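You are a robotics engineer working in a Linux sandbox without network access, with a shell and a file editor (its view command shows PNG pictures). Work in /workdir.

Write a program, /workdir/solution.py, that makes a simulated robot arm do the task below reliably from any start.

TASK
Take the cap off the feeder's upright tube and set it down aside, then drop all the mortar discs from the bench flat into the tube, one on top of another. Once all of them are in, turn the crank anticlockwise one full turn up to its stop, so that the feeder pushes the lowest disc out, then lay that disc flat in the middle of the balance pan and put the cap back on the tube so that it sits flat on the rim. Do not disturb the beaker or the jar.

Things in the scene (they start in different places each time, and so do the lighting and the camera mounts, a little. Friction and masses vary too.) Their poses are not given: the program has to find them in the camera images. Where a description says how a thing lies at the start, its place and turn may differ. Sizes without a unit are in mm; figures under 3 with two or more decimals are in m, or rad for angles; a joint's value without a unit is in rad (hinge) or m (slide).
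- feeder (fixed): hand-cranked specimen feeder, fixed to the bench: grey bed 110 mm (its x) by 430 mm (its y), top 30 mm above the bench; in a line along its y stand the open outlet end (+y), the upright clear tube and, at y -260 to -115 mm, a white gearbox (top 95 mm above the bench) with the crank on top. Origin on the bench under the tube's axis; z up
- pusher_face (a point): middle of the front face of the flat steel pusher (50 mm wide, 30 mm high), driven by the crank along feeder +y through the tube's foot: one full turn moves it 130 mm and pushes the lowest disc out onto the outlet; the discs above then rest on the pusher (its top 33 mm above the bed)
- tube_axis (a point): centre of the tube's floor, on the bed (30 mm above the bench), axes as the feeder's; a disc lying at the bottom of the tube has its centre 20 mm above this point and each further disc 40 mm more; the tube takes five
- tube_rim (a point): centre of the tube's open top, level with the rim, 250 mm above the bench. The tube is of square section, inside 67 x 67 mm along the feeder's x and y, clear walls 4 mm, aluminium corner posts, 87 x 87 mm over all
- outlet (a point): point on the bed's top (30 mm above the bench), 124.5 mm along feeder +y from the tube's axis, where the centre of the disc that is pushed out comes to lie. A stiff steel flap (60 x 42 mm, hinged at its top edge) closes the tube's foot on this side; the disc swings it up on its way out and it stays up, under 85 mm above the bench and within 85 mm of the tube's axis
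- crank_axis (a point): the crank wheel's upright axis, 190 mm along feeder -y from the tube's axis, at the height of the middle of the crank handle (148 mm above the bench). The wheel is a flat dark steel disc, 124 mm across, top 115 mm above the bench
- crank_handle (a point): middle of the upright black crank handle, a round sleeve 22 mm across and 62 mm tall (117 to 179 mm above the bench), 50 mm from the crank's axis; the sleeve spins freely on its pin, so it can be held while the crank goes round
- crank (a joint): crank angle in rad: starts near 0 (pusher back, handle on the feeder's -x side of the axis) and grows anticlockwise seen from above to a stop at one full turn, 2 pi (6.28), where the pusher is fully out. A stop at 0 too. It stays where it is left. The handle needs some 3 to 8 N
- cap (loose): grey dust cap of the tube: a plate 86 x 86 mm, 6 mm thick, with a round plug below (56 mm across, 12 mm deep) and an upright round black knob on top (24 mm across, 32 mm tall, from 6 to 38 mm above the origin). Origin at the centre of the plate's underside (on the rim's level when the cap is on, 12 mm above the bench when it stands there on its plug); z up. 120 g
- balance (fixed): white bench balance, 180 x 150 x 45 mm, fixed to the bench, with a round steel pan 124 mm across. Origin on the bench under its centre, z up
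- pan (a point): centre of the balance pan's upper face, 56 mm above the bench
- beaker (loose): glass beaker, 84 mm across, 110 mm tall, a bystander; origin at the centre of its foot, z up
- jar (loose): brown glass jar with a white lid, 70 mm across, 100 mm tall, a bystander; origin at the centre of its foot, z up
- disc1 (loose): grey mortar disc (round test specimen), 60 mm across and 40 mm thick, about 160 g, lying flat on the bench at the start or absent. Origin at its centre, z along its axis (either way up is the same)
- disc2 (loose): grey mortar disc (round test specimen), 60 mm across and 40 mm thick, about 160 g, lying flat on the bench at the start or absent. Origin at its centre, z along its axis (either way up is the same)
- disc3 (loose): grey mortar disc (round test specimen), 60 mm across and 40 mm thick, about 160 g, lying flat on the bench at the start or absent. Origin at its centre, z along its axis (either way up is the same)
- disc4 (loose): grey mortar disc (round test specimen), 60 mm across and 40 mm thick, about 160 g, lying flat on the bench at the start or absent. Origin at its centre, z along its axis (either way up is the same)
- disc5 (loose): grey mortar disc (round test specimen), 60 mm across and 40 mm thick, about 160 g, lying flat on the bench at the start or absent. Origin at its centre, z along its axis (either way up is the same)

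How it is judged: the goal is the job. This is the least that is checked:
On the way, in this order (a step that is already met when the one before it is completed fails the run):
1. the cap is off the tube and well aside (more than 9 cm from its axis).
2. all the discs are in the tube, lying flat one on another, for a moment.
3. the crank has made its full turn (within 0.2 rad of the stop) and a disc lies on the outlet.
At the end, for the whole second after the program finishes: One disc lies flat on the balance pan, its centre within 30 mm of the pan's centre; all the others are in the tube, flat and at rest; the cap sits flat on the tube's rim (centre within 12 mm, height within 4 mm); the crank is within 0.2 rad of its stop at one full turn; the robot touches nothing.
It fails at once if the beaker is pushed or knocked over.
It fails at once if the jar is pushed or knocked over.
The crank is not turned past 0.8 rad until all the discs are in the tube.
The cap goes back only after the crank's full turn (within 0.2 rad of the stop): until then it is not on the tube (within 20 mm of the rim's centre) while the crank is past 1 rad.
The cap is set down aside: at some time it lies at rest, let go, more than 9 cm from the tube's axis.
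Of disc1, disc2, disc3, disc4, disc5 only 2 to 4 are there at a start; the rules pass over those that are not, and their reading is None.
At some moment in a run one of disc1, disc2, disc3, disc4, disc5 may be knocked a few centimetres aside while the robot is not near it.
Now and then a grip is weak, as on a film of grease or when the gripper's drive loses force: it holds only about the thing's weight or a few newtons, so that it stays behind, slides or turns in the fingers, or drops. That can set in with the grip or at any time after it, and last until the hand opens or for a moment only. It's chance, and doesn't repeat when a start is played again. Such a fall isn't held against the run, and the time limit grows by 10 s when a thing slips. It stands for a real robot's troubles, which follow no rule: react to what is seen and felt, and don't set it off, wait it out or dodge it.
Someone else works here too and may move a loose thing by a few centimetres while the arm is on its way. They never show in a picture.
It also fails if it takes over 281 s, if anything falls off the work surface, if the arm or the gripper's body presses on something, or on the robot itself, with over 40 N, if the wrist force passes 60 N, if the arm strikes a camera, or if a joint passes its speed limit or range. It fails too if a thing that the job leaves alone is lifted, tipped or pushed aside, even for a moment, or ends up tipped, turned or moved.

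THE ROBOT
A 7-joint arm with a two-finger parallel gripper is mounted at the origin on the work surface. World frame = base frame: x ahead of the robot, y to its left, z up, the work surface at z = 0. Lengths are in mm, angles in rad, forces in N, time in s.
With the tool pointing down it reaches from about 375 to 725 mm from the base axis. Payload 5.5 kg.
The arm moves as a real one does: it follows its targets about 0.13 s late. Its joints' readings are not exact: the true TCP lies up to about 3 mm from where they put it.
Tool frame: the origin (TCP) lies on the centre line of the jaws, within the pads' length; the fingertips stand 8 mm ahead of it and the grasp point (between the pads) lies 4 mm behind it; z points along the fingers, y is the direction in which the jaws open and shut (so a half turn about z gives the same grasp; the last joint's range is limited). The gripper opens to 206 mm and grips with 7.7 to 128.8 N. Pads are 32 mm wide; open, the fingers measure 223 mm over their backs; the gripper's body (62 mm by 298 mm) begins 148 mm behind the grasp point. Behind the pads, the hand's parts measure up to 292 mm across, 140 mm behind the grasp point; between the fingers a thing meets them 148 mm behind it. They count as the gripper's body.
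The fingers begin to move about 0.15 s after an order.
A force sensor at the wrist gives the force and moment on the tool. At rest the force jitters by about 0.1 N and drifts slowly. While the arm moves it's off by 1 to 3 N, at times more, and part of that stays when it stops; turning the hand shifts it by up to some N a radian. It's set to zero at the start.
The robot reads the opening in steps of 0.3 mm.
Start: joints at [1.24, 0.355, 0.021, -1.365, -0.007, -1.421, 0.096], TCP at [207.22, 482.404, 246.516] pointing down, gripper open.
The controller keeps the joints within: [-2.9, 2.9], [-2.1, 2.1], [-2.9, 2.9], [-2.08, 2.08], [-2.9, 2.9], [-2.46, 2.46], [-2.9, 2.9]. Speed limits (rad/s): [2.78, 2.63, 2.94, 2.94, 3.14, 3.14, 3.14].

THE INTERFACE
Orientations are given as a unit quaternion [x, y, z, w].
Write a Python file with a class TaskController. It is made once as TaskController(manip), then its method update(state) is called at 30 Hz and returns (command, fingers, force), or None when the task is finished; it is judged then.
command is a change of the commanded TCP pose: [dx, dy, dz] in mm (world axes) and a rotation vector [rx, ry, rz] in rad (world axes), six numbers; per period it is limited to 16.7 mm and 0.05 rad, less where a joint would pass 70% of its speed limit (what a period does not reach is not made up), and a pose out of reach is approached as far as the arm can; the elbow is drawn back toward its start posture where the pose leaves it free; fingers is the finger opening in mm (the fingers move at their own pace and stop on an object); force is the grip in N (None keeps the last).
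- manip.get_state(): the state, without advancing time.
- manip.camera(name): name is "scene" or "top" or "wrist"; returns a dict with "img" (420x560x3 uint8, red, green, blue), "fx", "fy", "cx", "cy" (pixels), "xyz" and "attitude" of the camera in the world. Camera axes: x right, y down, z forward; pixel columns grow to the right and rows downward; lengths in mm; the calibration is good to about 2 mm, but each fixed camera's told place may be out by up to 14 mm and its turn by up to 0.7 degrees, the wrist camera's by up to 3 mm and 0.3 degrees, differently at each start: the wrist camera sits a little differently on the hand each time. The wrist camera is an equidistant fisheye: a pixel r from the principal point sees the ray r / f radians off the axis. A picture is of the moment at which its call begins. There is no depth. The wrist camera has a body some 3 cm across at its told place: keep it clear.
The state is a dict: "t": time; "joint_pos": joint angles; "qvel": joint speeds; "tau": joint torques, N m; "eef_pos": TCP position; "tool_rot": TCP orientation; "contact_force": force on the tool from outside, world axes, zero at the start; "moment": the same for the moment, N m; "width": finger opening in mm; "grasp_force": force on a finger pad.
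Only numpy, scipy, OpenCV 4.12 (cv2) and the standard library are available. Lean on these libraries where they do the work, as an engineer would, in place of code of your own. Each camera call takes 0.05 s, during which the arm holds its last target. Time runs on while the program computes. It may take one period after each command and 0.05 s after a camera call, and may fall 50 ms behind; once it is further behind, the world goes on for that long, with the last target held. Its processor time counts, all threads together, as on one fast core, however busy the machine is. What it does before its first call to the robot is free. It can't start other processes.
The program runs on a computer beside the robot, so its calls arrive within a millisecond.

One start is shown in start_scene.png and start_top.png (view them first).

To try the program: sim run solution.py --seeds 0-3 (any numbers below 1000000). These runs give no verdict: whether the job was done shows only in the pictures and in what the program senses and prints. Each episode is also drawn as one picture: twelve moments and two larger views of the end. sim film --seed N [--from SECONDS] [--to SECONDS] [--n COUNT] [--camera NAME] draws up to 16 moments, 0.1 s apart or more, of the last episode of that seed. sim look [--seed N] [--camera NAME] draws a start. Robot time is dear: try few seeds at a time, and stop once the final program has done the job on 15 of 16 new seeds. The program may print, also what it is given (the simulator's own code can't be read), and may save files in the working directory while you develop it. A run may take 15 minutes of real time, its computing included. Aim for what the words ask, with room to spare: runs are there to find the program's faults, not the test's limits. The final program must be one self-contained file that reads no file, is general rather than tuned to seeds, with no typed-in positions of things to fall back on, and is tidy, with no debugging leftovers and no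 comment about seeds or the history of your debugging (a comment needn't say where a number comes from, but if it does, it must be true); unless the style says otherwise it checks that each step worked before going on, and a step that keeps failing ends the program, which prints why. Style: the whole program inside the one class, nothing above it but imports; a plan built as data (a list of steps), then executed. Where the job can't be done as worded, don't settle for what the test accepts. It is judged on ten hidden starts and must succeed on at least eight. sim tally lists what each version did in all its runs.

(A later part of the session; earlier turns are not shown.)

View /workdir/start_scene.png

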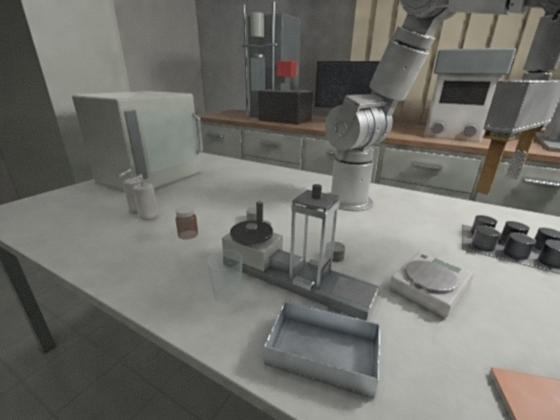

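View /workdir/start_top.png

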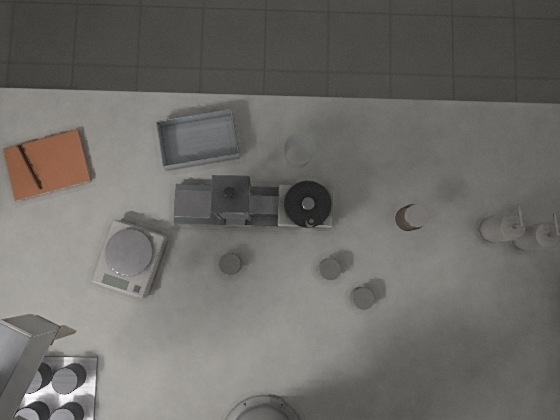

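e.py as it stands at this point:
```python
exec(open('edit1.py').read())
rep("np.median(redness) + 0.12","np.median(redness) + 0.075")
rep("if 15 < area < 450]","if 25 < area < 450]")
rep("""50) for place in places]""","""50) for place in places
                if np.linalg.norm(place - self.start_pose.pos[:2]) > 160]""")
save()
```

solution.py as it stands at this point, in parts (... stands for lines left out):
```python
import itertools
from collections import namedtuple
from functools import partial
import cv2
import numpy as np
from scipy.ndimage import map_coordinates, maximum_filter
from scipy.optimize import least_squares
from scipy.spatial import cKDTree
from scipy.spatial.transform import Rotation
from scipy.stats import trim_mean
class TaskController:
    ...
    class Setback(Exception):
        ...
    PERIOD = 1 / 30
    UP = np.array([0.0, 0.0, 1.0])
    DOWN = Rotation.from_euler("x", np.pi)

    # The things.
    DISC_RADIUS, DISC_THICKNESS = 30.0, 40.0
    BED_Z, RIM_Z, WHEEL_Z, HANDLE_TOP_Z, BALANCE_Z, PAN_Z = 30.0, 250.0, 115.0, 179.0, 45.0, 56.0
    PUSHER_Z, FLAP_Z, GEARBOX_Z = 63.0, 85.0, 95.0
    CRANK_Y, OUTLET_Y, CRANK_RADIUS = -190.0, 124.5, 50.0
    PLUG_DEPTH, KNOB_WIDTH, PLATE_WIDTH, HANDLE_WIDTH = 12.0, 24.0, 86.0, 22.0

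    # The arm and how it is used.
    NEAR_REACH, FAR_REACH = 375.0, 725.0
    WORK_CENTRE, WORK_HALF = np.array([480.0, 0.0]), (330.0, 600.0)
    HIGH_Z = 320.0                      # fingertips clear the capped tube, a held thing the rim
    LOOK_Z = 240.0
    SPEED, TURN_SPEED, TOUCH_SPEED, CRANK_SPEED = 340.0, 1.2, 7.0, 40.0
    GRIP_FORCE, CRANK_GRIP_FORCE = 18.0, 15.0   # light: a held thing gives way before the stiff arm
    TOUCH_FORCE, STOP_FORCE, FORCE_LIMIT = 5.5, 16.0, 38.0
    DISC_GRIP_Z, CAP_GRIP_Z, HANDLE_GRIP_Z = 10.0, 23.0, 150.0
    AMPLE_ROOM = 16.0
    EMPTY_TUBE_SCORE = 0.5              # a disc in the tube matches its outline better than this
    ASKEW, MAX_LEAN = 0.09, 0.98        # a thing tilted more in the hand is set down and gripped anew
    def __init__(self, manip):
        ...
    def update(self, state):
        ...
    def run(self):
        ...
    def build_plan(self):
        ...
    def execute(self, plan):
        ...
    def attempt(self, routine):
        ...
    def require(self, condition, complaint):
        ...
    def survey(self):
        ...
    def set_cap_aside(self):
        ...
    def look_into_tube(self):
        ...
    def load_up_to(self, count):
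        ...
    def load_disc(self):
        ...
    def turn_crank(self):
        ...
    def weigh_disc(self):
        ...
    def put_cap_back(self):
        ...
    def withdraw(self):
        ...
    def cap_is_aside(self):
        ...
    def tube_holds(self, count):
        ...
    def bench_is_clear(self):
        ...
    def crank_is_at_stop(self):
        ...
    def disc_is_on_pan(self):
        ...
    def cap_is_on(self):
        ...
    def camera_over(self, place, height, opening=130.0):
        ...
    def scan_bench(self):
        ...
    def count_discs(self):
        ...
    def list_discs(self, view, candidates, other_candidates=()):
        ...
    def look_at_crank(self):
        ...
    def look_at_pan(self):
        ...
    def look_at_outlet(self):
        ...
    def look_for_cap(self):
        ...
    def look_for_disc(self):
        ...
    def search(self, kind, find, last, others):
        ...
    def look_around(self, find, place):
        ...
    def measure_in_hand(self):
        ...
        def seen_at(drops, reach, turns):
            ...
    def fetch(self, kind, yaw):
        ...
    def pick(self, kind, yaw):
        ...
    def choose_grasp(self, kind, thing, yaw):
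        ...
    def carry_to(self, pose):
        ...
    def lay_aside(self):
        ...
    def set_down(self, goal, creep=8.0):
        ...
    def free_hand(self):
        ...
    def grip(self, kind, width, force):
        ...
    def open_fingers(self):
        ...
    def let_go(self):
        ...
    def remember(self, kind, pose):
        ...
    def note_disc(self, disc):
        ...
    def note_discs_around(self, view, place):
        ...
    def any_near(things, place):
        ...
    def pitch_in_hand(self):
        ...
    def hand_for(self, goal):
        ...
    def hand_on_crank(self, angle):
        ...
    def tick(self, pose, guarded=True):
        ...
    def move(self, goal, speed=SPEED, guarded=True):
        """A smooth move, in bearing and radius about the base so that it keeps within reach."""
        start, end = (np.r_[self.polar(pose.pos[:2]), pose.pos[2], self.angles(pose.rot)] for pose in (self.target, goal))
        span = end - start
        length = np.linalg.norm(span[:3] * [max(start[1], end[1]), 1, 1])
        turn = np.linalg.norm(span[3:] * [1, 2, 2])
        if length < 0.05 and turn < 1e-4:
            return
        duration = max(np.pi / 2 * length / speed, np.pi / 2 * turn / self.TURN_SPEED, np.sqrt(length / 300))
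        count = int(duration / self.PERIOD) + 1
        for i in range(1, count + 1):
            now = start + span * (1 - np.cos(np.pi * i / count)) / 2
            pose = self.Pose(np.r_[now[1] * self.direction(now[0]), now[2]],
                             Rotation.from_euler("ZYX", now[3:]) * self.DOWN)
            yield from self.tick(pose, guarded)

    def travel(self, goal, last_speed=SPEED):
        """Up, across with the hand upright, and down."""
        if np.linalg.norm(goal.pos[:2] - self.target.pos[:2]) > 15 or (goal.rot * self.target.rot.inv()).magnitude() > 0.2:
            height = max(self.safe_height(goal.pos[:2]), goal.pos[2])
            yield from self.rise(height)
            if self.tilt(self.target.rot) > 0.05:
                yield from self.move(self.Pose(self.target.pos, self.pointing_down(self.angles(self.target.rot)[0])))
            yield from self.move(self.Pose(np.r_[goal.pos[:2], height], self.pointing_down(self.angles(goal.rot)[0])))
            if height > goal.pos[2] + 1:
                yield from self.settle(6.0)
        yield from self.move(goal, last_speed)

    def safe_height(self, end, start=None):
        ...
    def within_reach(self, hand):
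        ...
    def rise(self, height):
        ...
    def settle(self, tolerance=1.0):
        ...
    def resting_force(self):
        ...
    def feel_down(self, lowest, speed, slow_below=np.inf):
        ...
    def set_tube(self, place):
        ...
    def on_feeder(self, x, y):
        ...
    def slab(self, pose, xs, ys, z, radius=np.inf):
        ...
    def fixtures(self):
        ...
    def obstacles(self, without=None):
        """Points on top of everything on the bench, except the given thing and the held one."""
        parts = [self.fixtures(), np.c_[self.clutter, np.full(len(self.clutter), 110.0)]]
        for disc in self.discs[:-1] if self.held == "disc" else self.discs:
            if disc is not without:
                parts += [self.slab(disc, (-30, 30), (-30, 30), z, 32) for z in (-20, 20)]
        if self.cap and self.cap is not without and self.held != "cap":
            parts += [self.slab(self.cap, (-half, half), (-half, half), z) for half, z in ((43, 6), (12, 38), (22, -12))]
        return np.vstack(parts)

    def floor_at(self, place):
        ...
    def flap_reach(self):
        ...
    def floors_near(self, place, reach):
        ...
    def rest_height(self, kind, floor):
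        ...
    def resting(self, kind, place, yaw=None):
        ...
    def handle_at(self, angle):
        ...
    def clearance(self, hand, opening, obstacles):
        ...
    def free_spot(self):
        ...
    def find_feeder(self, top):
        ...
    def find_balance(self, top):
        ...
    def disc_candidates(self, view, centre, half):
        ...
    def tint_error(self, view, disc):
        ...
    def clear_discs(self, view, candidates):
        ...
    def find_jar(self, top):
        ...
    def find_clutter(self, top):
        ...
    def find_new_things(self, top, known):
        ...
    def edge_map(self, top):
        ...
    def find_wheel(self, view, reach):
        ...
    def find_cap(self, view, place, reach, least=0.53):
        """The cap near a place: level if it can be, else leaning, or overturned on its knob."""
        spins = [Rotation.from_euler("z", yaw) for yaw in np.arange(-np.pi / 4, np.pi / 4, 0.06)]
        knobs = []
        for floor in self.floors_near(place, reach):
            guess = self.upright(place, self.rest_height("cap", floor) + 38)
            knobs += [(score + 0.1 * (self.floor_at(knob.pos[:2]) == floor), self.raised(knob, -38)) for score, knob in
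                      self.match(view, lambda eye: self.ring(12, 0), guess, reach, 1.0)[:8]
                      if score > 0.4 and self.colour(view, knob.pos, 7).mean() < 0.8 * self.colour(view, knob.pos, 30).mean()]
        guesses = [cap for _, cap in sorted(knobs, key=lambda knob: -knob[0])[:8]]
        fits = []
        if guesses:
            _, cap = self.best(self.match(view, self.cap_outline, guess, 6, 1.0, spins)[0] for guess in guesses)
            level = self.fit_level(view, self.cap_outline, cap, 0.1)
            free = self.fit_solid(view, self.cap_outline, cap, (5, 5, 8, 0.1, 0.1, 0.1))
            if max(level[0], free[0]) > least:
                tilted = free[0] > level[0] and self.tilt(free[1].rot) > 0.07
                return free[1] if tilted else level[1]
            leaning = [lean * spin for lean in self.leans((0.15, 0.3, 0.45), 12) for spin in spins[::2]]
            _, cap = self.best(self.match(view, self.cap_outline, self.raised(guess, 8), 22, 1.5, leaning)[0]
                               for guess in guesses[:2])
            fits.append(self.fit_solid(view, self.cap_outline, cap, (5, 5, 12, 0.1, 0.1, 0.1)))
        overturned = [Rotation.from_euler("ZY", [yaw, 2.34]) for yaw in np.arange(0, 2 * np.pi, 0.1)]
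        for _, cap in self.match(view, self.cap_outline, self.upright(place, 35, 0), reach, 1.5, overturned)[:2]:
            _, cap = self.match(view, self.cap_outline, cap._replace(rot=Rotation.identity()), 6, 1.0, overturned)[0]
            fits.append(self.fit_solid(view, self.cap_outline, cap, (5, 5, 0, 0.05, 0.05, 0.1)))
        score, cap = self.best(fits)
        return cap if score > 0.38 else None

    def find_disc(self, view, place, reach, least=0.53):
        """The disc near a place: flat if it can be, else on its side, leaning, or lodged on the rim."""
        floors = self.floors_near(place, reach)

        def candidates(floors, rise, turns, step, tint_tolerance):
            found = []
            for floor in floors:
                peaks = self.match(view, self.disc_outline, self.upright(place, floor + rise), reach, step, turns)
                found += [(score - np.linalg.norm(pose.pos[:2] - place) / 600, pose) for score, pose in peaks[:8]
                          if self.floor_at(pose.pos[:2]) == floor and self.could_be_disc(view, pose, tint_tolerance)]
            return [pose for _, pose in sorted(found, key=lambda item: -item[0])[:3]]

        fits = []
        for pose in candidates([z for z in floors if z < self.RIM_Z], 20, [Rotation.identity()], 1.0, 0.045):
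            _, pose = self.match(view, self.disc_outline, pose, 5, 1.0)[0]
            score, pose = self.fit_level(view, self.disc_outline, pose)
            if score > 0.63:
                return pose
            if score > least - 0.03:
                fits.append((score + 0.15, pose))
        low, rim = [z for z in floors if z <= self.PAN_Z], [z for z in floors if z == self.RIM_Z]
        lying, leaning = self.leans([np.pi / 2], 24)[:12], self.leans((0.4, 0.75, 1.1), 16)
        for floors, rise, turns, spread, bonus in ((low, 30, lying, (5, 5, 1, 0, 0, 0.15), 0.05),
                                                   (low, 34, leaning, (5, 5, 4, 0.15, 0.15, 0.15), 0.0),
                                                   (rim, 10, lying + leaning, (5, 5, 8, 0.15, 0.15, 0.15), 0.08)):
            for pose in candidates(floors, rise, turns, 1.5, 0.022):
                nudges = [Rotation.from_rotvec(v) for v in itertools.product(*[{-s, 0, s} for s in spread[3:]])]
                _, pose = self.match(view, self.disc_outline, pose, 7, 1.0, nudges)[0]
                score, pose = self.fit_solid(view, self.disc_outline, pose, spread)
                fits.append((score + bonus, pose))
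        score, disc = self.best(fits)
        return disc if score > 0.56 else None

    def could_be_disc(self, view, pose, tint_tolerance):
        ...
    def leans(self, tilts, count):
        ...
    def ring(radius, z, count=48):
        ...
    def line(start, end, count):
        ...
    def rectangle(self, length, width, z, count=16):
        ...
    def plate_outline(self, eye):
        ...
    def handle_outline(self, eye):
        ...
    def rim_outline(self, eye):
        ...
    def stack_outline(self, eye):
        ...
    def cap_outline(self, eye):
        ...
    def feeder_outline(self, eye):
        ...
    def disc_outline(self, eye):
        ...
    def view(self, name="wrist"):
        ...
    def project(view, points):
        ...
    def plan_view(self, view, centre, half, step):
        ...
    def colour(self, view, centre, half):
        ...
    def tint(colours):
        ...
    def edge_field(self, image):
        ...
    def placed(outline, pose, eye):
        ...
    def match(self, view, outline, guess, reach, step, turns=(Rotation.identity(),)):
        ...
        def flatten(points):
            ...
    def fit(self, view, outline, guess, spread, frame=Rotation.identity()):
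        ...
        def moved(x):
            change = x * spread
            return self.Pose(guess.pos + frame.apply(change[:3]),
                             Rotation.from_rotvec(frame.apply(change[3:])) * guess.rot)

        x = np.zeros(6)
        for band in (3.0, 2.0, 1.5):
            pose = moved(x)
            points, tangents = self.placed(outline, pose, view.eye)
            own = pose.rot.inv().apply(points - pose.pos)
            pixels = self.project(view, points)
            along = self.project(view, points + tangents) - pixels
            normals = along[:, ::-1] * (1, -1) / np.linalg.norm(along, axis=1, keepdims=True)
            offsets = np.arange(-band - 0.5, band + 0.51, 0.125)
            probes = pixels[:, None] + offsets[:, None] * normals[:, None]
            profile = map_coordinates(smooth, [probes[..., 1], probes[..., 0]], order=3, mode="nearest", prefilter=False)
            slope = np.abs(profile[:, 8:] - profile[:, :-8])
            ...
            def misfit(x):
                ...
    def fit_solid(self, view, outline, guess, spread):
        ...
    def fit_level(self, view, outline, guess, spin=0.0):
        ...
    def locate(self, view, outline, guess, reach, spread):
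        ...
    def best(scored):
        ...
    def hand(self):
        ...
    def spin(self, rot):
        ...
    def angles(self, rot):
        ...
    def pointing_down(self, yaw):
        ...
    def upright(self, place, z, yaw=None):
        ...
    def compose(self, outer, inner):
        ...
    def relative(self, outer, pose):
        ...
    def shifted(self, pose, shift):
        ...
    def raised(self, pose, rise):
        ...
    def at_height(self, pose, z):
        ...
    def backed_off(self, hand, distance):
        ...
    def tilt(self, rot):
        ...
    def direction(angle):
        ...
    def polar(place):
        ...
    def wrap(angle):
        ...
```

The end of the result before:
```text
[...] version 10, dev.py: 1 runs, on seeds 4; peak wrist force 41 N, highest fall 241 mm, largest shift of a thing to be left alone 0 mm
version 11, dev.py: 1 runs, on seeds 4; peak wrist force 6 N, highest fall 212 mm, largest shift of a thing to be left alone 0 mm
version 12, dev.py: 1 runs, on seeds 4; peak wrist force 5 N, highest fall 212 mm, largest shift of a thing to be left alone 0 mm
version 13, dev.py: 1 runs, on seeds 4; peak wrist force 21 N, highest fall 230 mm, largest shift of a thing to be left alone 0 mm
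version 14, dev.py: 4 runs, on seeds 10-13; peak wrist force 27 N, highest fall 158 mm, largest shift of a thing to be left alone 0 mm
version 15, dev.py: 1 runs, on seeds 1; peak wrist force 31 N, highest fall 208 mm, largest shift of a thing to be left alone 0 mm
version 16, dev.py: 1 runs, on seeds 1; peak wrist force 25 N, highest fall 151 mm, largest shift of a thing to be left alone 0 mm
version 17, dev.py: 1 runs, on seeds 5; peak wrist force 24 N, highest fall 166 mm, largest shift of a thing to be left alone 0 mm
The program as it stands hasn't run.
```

```bash
cd /workdir && cp solution.py sol_bak_ctx2.py && cat > e.py <<'EOF'
exec(open('edit1.py').read())
rep('''        start, end = (np.r_[self.polar(pose.pos[:2]), pose.pos[2], self.angles(pose.rot)] for pose in (self.target, goal))
''','''        start, end = (np.r_[self.polar(pose.pos[:2]), pose.pos[2], self.angles(pose.rot)]
                      for pose in (self.target, goal))
''')
rep('''        if np.linalg.norm(goal.pos[:2] - self.target.pos[:2]) > 15 or (goal.rot * self.target.rot.inv()).magnitude() > 0.2:
''','''        way = self.relative(self.target, self.at_height(goal, self.target.pos[2]))
        if np.linalg.norm(way.pos) > 15 or way.rot.magnitude() > 0.2:
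''')
rep('''            parts += [self.slab(self.cap, (-half, half), (-half, half), z) for half, z in ((43, 6), (12, 38), (22, -12))]
''','''            parts += [self.slab(self.cap, (-half, half), (-half, half), z)
                      for half, z in ((43, 6), (12, 38), (22, -12))]
''')
rep('''            knobs += [(score + 0.1 * (self.floor_at(knob.pos[:2]) == floor), self.raised(knob, -38)) for score, knob in
                      self.match(view, lambda eye: self.ring(12, 0), guess, reach, 1.0)[:8]
                      if score > 0.4 and self.colour(view, knob.pos, 7).mean() < 0.8 * self.colour(view, knob.pos, 30).mean()]
''','''            for score, knob in self.match(view, lambda eye: self.ring(12, 0), guess, reach, 1.0)[:8]:
                if score > 0.4 and self.colour(view, knob.pos, 7).mean() < 0.8 * self.colour(view, knob.pos, 30).mean():
                    knobs.append((score + 0.1 * (self.floor_at(knob.pos[:2]) == floor), self.raised(knob, -38)))
''')
rep('''            profile = map_coordinates(smooth, [probes[..., 1], probes[..., 0]], order=3, mode="nearest", prefilter=False)
''','''            profile = map_coordinates(smooth, [probes[..., 1], probes[..., 0]], mode="nearest", prefilter=False)
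''')
rep('''        for floors, rise, turns, spread, bonus in ((low, 30,''','''        for levels, rise, turns, spread, bonus in ((low, 30,''')
rep('''            for pose in candidates(floors, rise, turns, 1.5, 0.022):''','''            for pose in candidates(levels, rise, turns, 1.5, 0.022):''')
rep('''        def candidates(floors, rise, turns, step, tint_tolerance):
            found = []
            for floor in floors:''','''        def candidates(levels, rise, turns, step, tint_tolerance):
            found = []
            for floor in levels:''')
rep('''        """The cap near a place: level if it can be, else leaning, or overturned on its knob."""
''','''        """The cap near a place: level if it can be, else leaning, or overturned on its knob.

        least: the score at which a level cap is believed.
        """
''')
rep('''        """The disc near a place: flat if it can be, else on its side, leaning, or lodged on the rim."""
''','''        """The disc near a place: flat if it can be, else on its side, leaning, or lodged on the rim.

        least: about the score at which a flat disc is believed.
        """
''')
rep('''[yaw, 2.34])''','''[yaw, self.OVERTURNED_TILT])''')
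rep('''        for _, cap in self.match(view, self.cap_outline, self.upright(place, 35, 0), reach, 1.5, overturned)[:2]:
''','''        guess = self.upright(place, self.OVERTURNED_Z, 0)
        for _, cap in self.match(view, self.cap_outline, guess, reach, 1.5, overturned)[:2]:
''')
rep('''HANDLE_WIDTH = 12.0, 24.0, 86.0, 22.0
''','''HANDLE_WIDTH = 12.0, 24.0, 86.0, 22.0
    OVERTURNED_TILT, OVERTURNED_Z = 2.34, 35.0      # the cap resting on its knob and an edge of its plate
''')
save()
EOF
python3 e.py && awk 'length>120{print FILENAME": "FNR}' solution.py; python3 -m pyflakes solution.py 2>&1 | head; time sim run solution.py --seeds 20-23
```

```text
seed 20: ran (120.95 s, 4.23 s of it while the program computed)
  peaks (forces smoothed over 0.04 s; joint_speed as a share of its limit): {'wrist_N': 22.84, 'joint_speed': 0.37}; upsets: ['disc4 was moved 26 mm at 11.1 s']
  printed:
    The job is done.
seed 21: ran (134.81 s, 4.69 s of it while the program computed)
  peaks (forces smoothed over 0.04 s; joint_speed as a share of its limit): {'wrist_N': 22.31, 'joint_speed': 0.36}; upsets: ['disc3 knocked at 41.8 s']
  printed:
    The job is done.
seed 22: ran (157.66 s, 4.17 s of it while the program computed)
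  peaks (forces smoothed over 0.04 s; joint_speed as a share of its limit): {'wrist_N': 22.13, 'joint_speed': 0.39}
  printed:
    The job is done.
seed 23: ran (123.48 s, 4.45 s of it while the program computed)
  peaks (forces smoothed over 0.04 s; joint_speed as a share of its limit): {'wrist_N': 22.08, 'joint_speed': 0.37}; upsets: ['disc1 was moved 27 mm at 14.6 s', 'disc3 knocked at 34.0 s']
  printed:
    The job is done.
seed 20 drawn, picture: /workdir/pics/film_25_20.png
seed 21 drawn, picture: /workdir/pics/film_25_21.png
seed 22 drawn, picture: /workdir/pics/film_25_22.png
seed 23 drawn, picture: /workdir/pics/film_25_23.png
4 run

real	2m5.833s
user	0m0.037s
sys	0m0.009s
```

View /workdir/pics/film_25_20.png

View /workdir/pics/film_25_21.png

View /workdir/pics/film_25_22.png

View /workdir/pics/film_25_23.png

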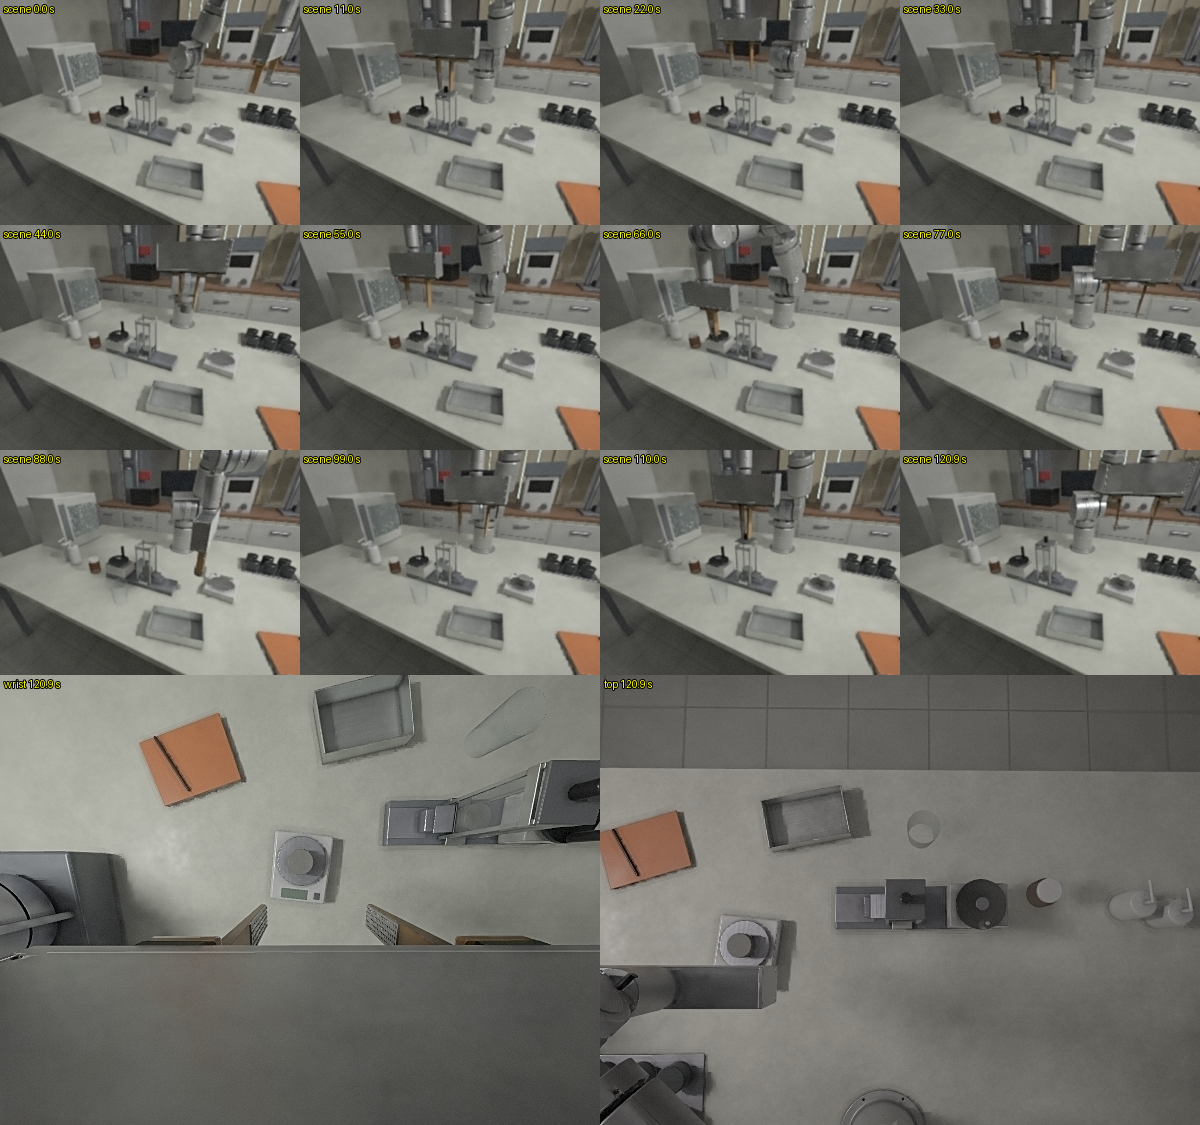

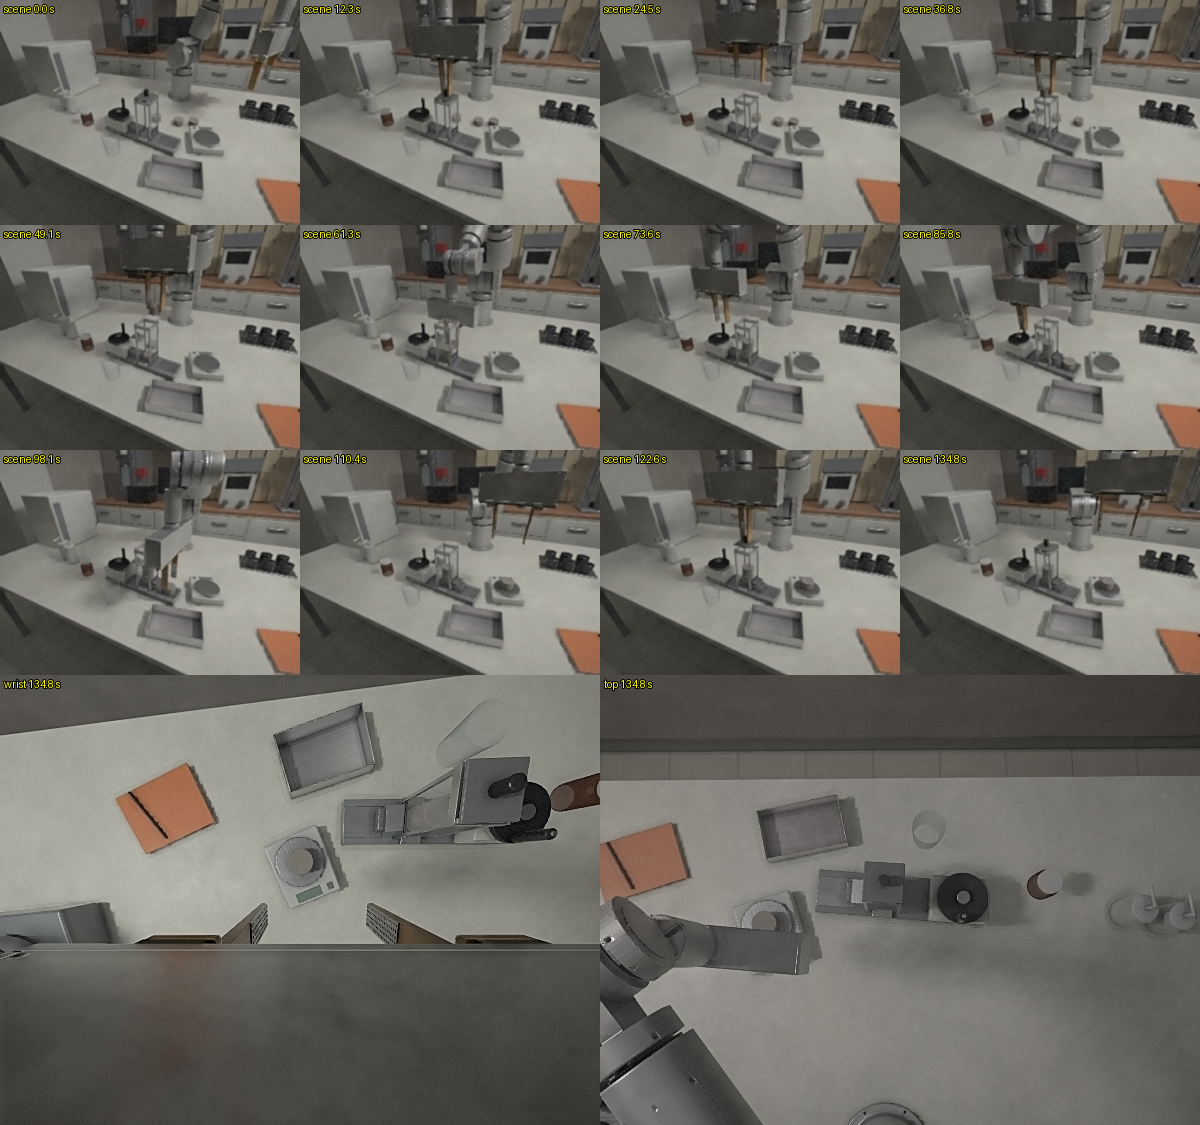

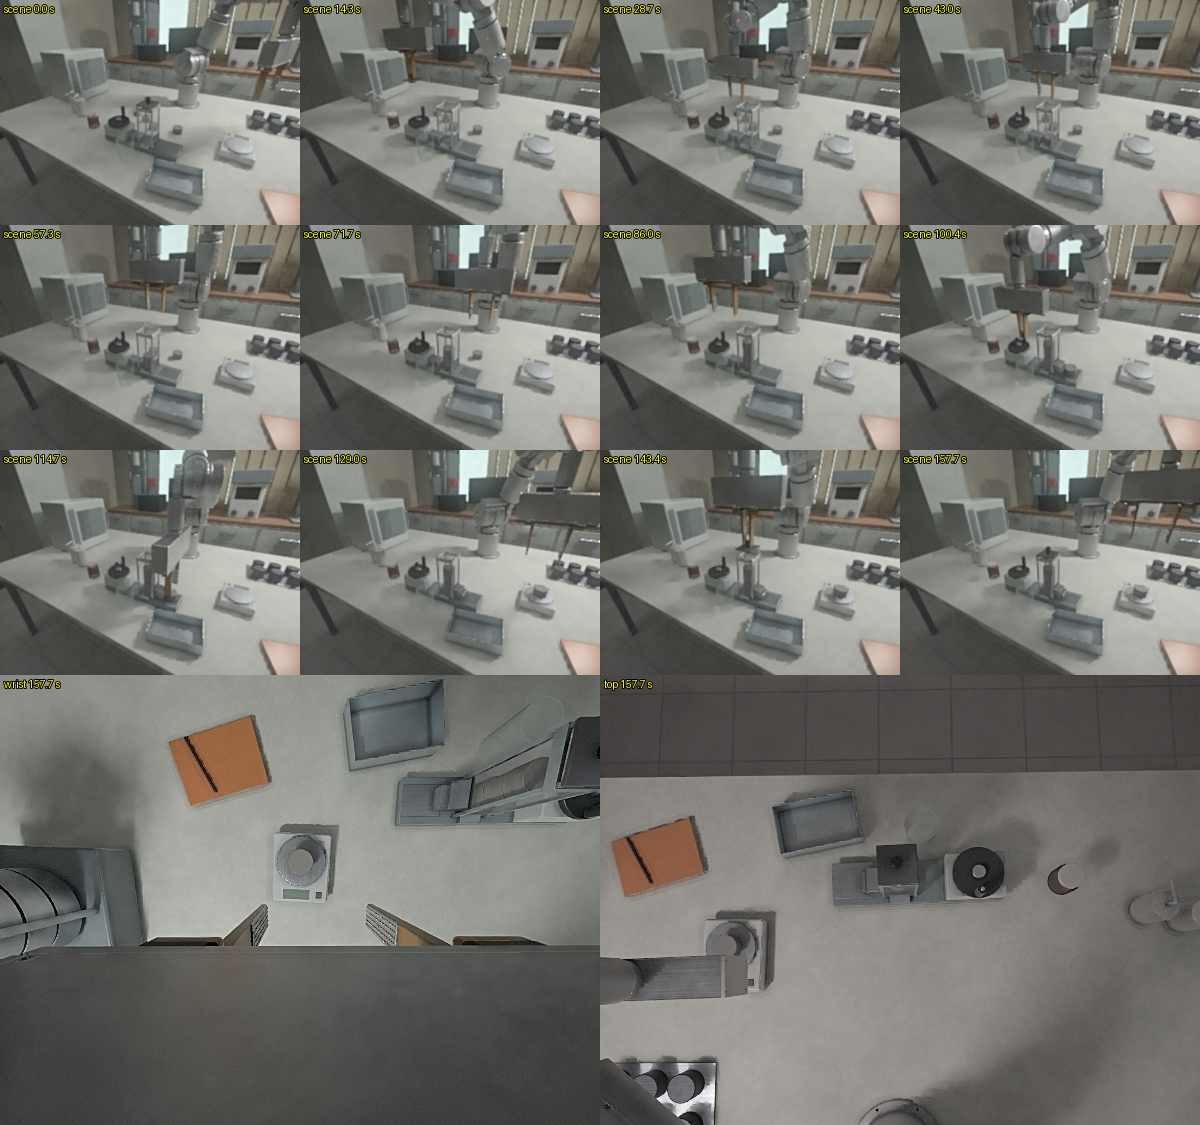

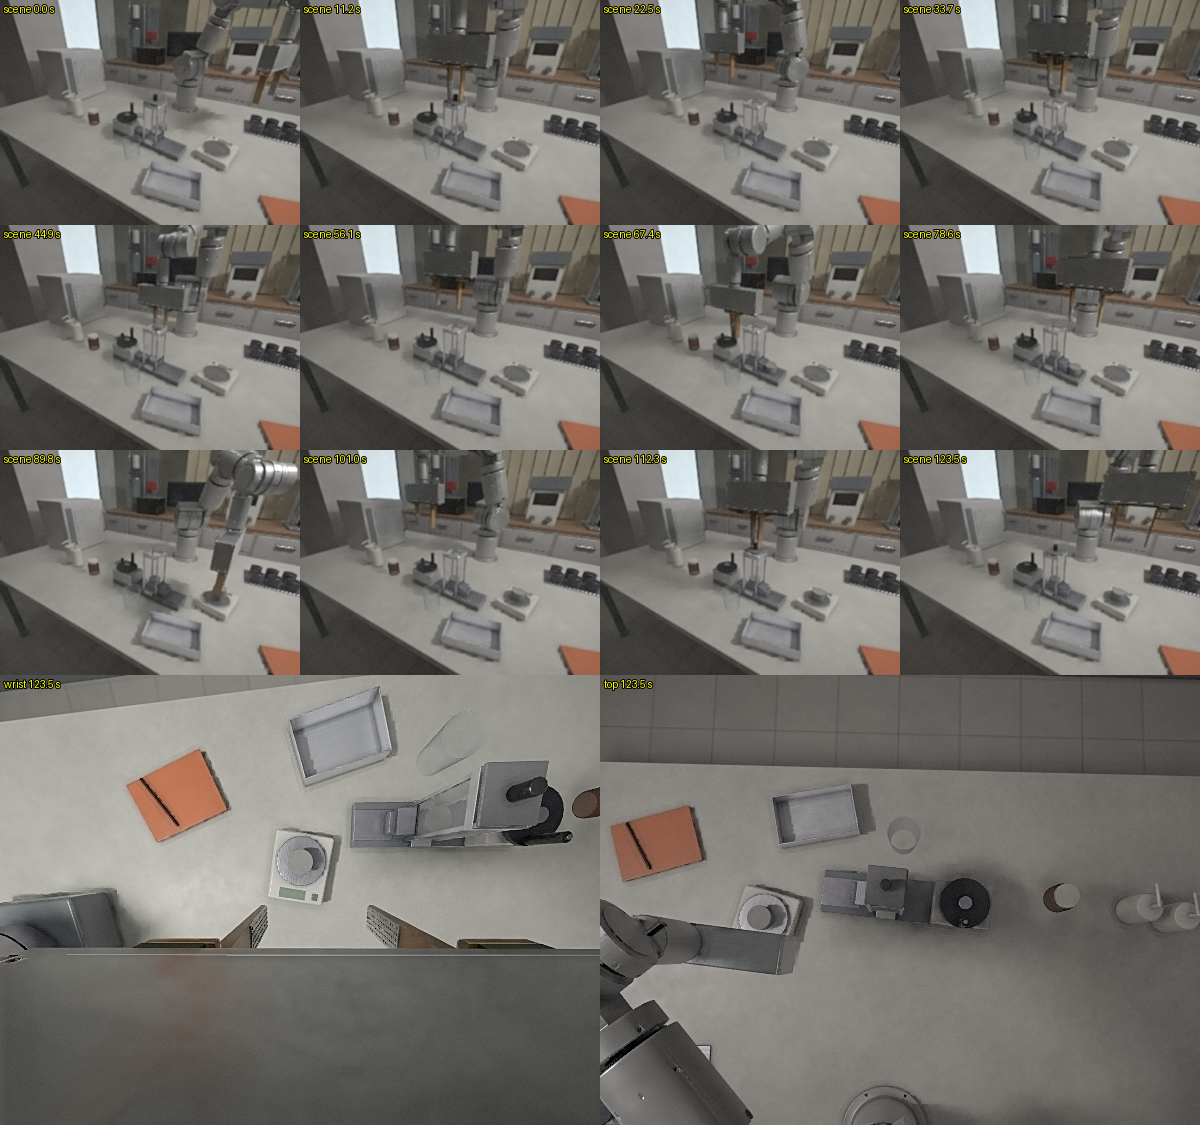

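```bash
cd /workdir && sim run solution.py --seeds 24-27
```

```text
seed 24: ran (125.37 s, 4.72 s of it while the program computed)
  peaks (forces smoothed over 0.04 s; joint_speed as a share of its limit): {'wrist_N': 25.87, 'joint_speed': 0.36}; upsets: ['disc1 was moved 35 mm at 25.6 s', 'disc3 knocked at 31.0 s']
  printed:
    The job is done.
seed 25: ran (135.92 s, 4.49 s of it while the program computed)
  peaks (forces smoothed over 0.04 s; joint_speed as a share of its limit): {'wrist_N': 23.15, 'joint_speed': 0.48}
  printed:
    112 s, put the cap back: the cap slipped out of the hand; the cap is not seated on the rim
    The job is done.
seed 26: ran (136.81 s, 4.47 s of it while the program computed)
  peaks (forces smoothed over 0.04 s; joint_speed as a share of its limit): {'wrist_N': 23.31, 'joint_speed': 0.36}; upsets: ['disc1 knocked at 56.4 s']
  printed:
    The job is done.
seed 27: ran (153.33 s, 4.82 s of it while the program computed)
  peaks (forces smoothed over 0.04 s; joint_speed as a share of its limit): {'wrist_N': 26.07, 'joint_speed': 0.4}; upsets: ['disc2 was moved 32 mm at 43.8 s']
  printed:
    The job is done.
seed 24 drawn, picture: /workdir/pics/film_29_24.png
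seed 25 drawn, picture: /workdir/pics/film_29_25.png
seed 26 drawn, picture: /workdir/pics/film_29_26.png
seed 27 drawn, picture: /workdir/pics/film_29_27.png
4 run
```

View /workdir/pics/film_29_24.png

View /workdir/pics/film_29_25.png

View /workdir/pics/film_29_26.png

View /workdir/pics/film_29_27.png

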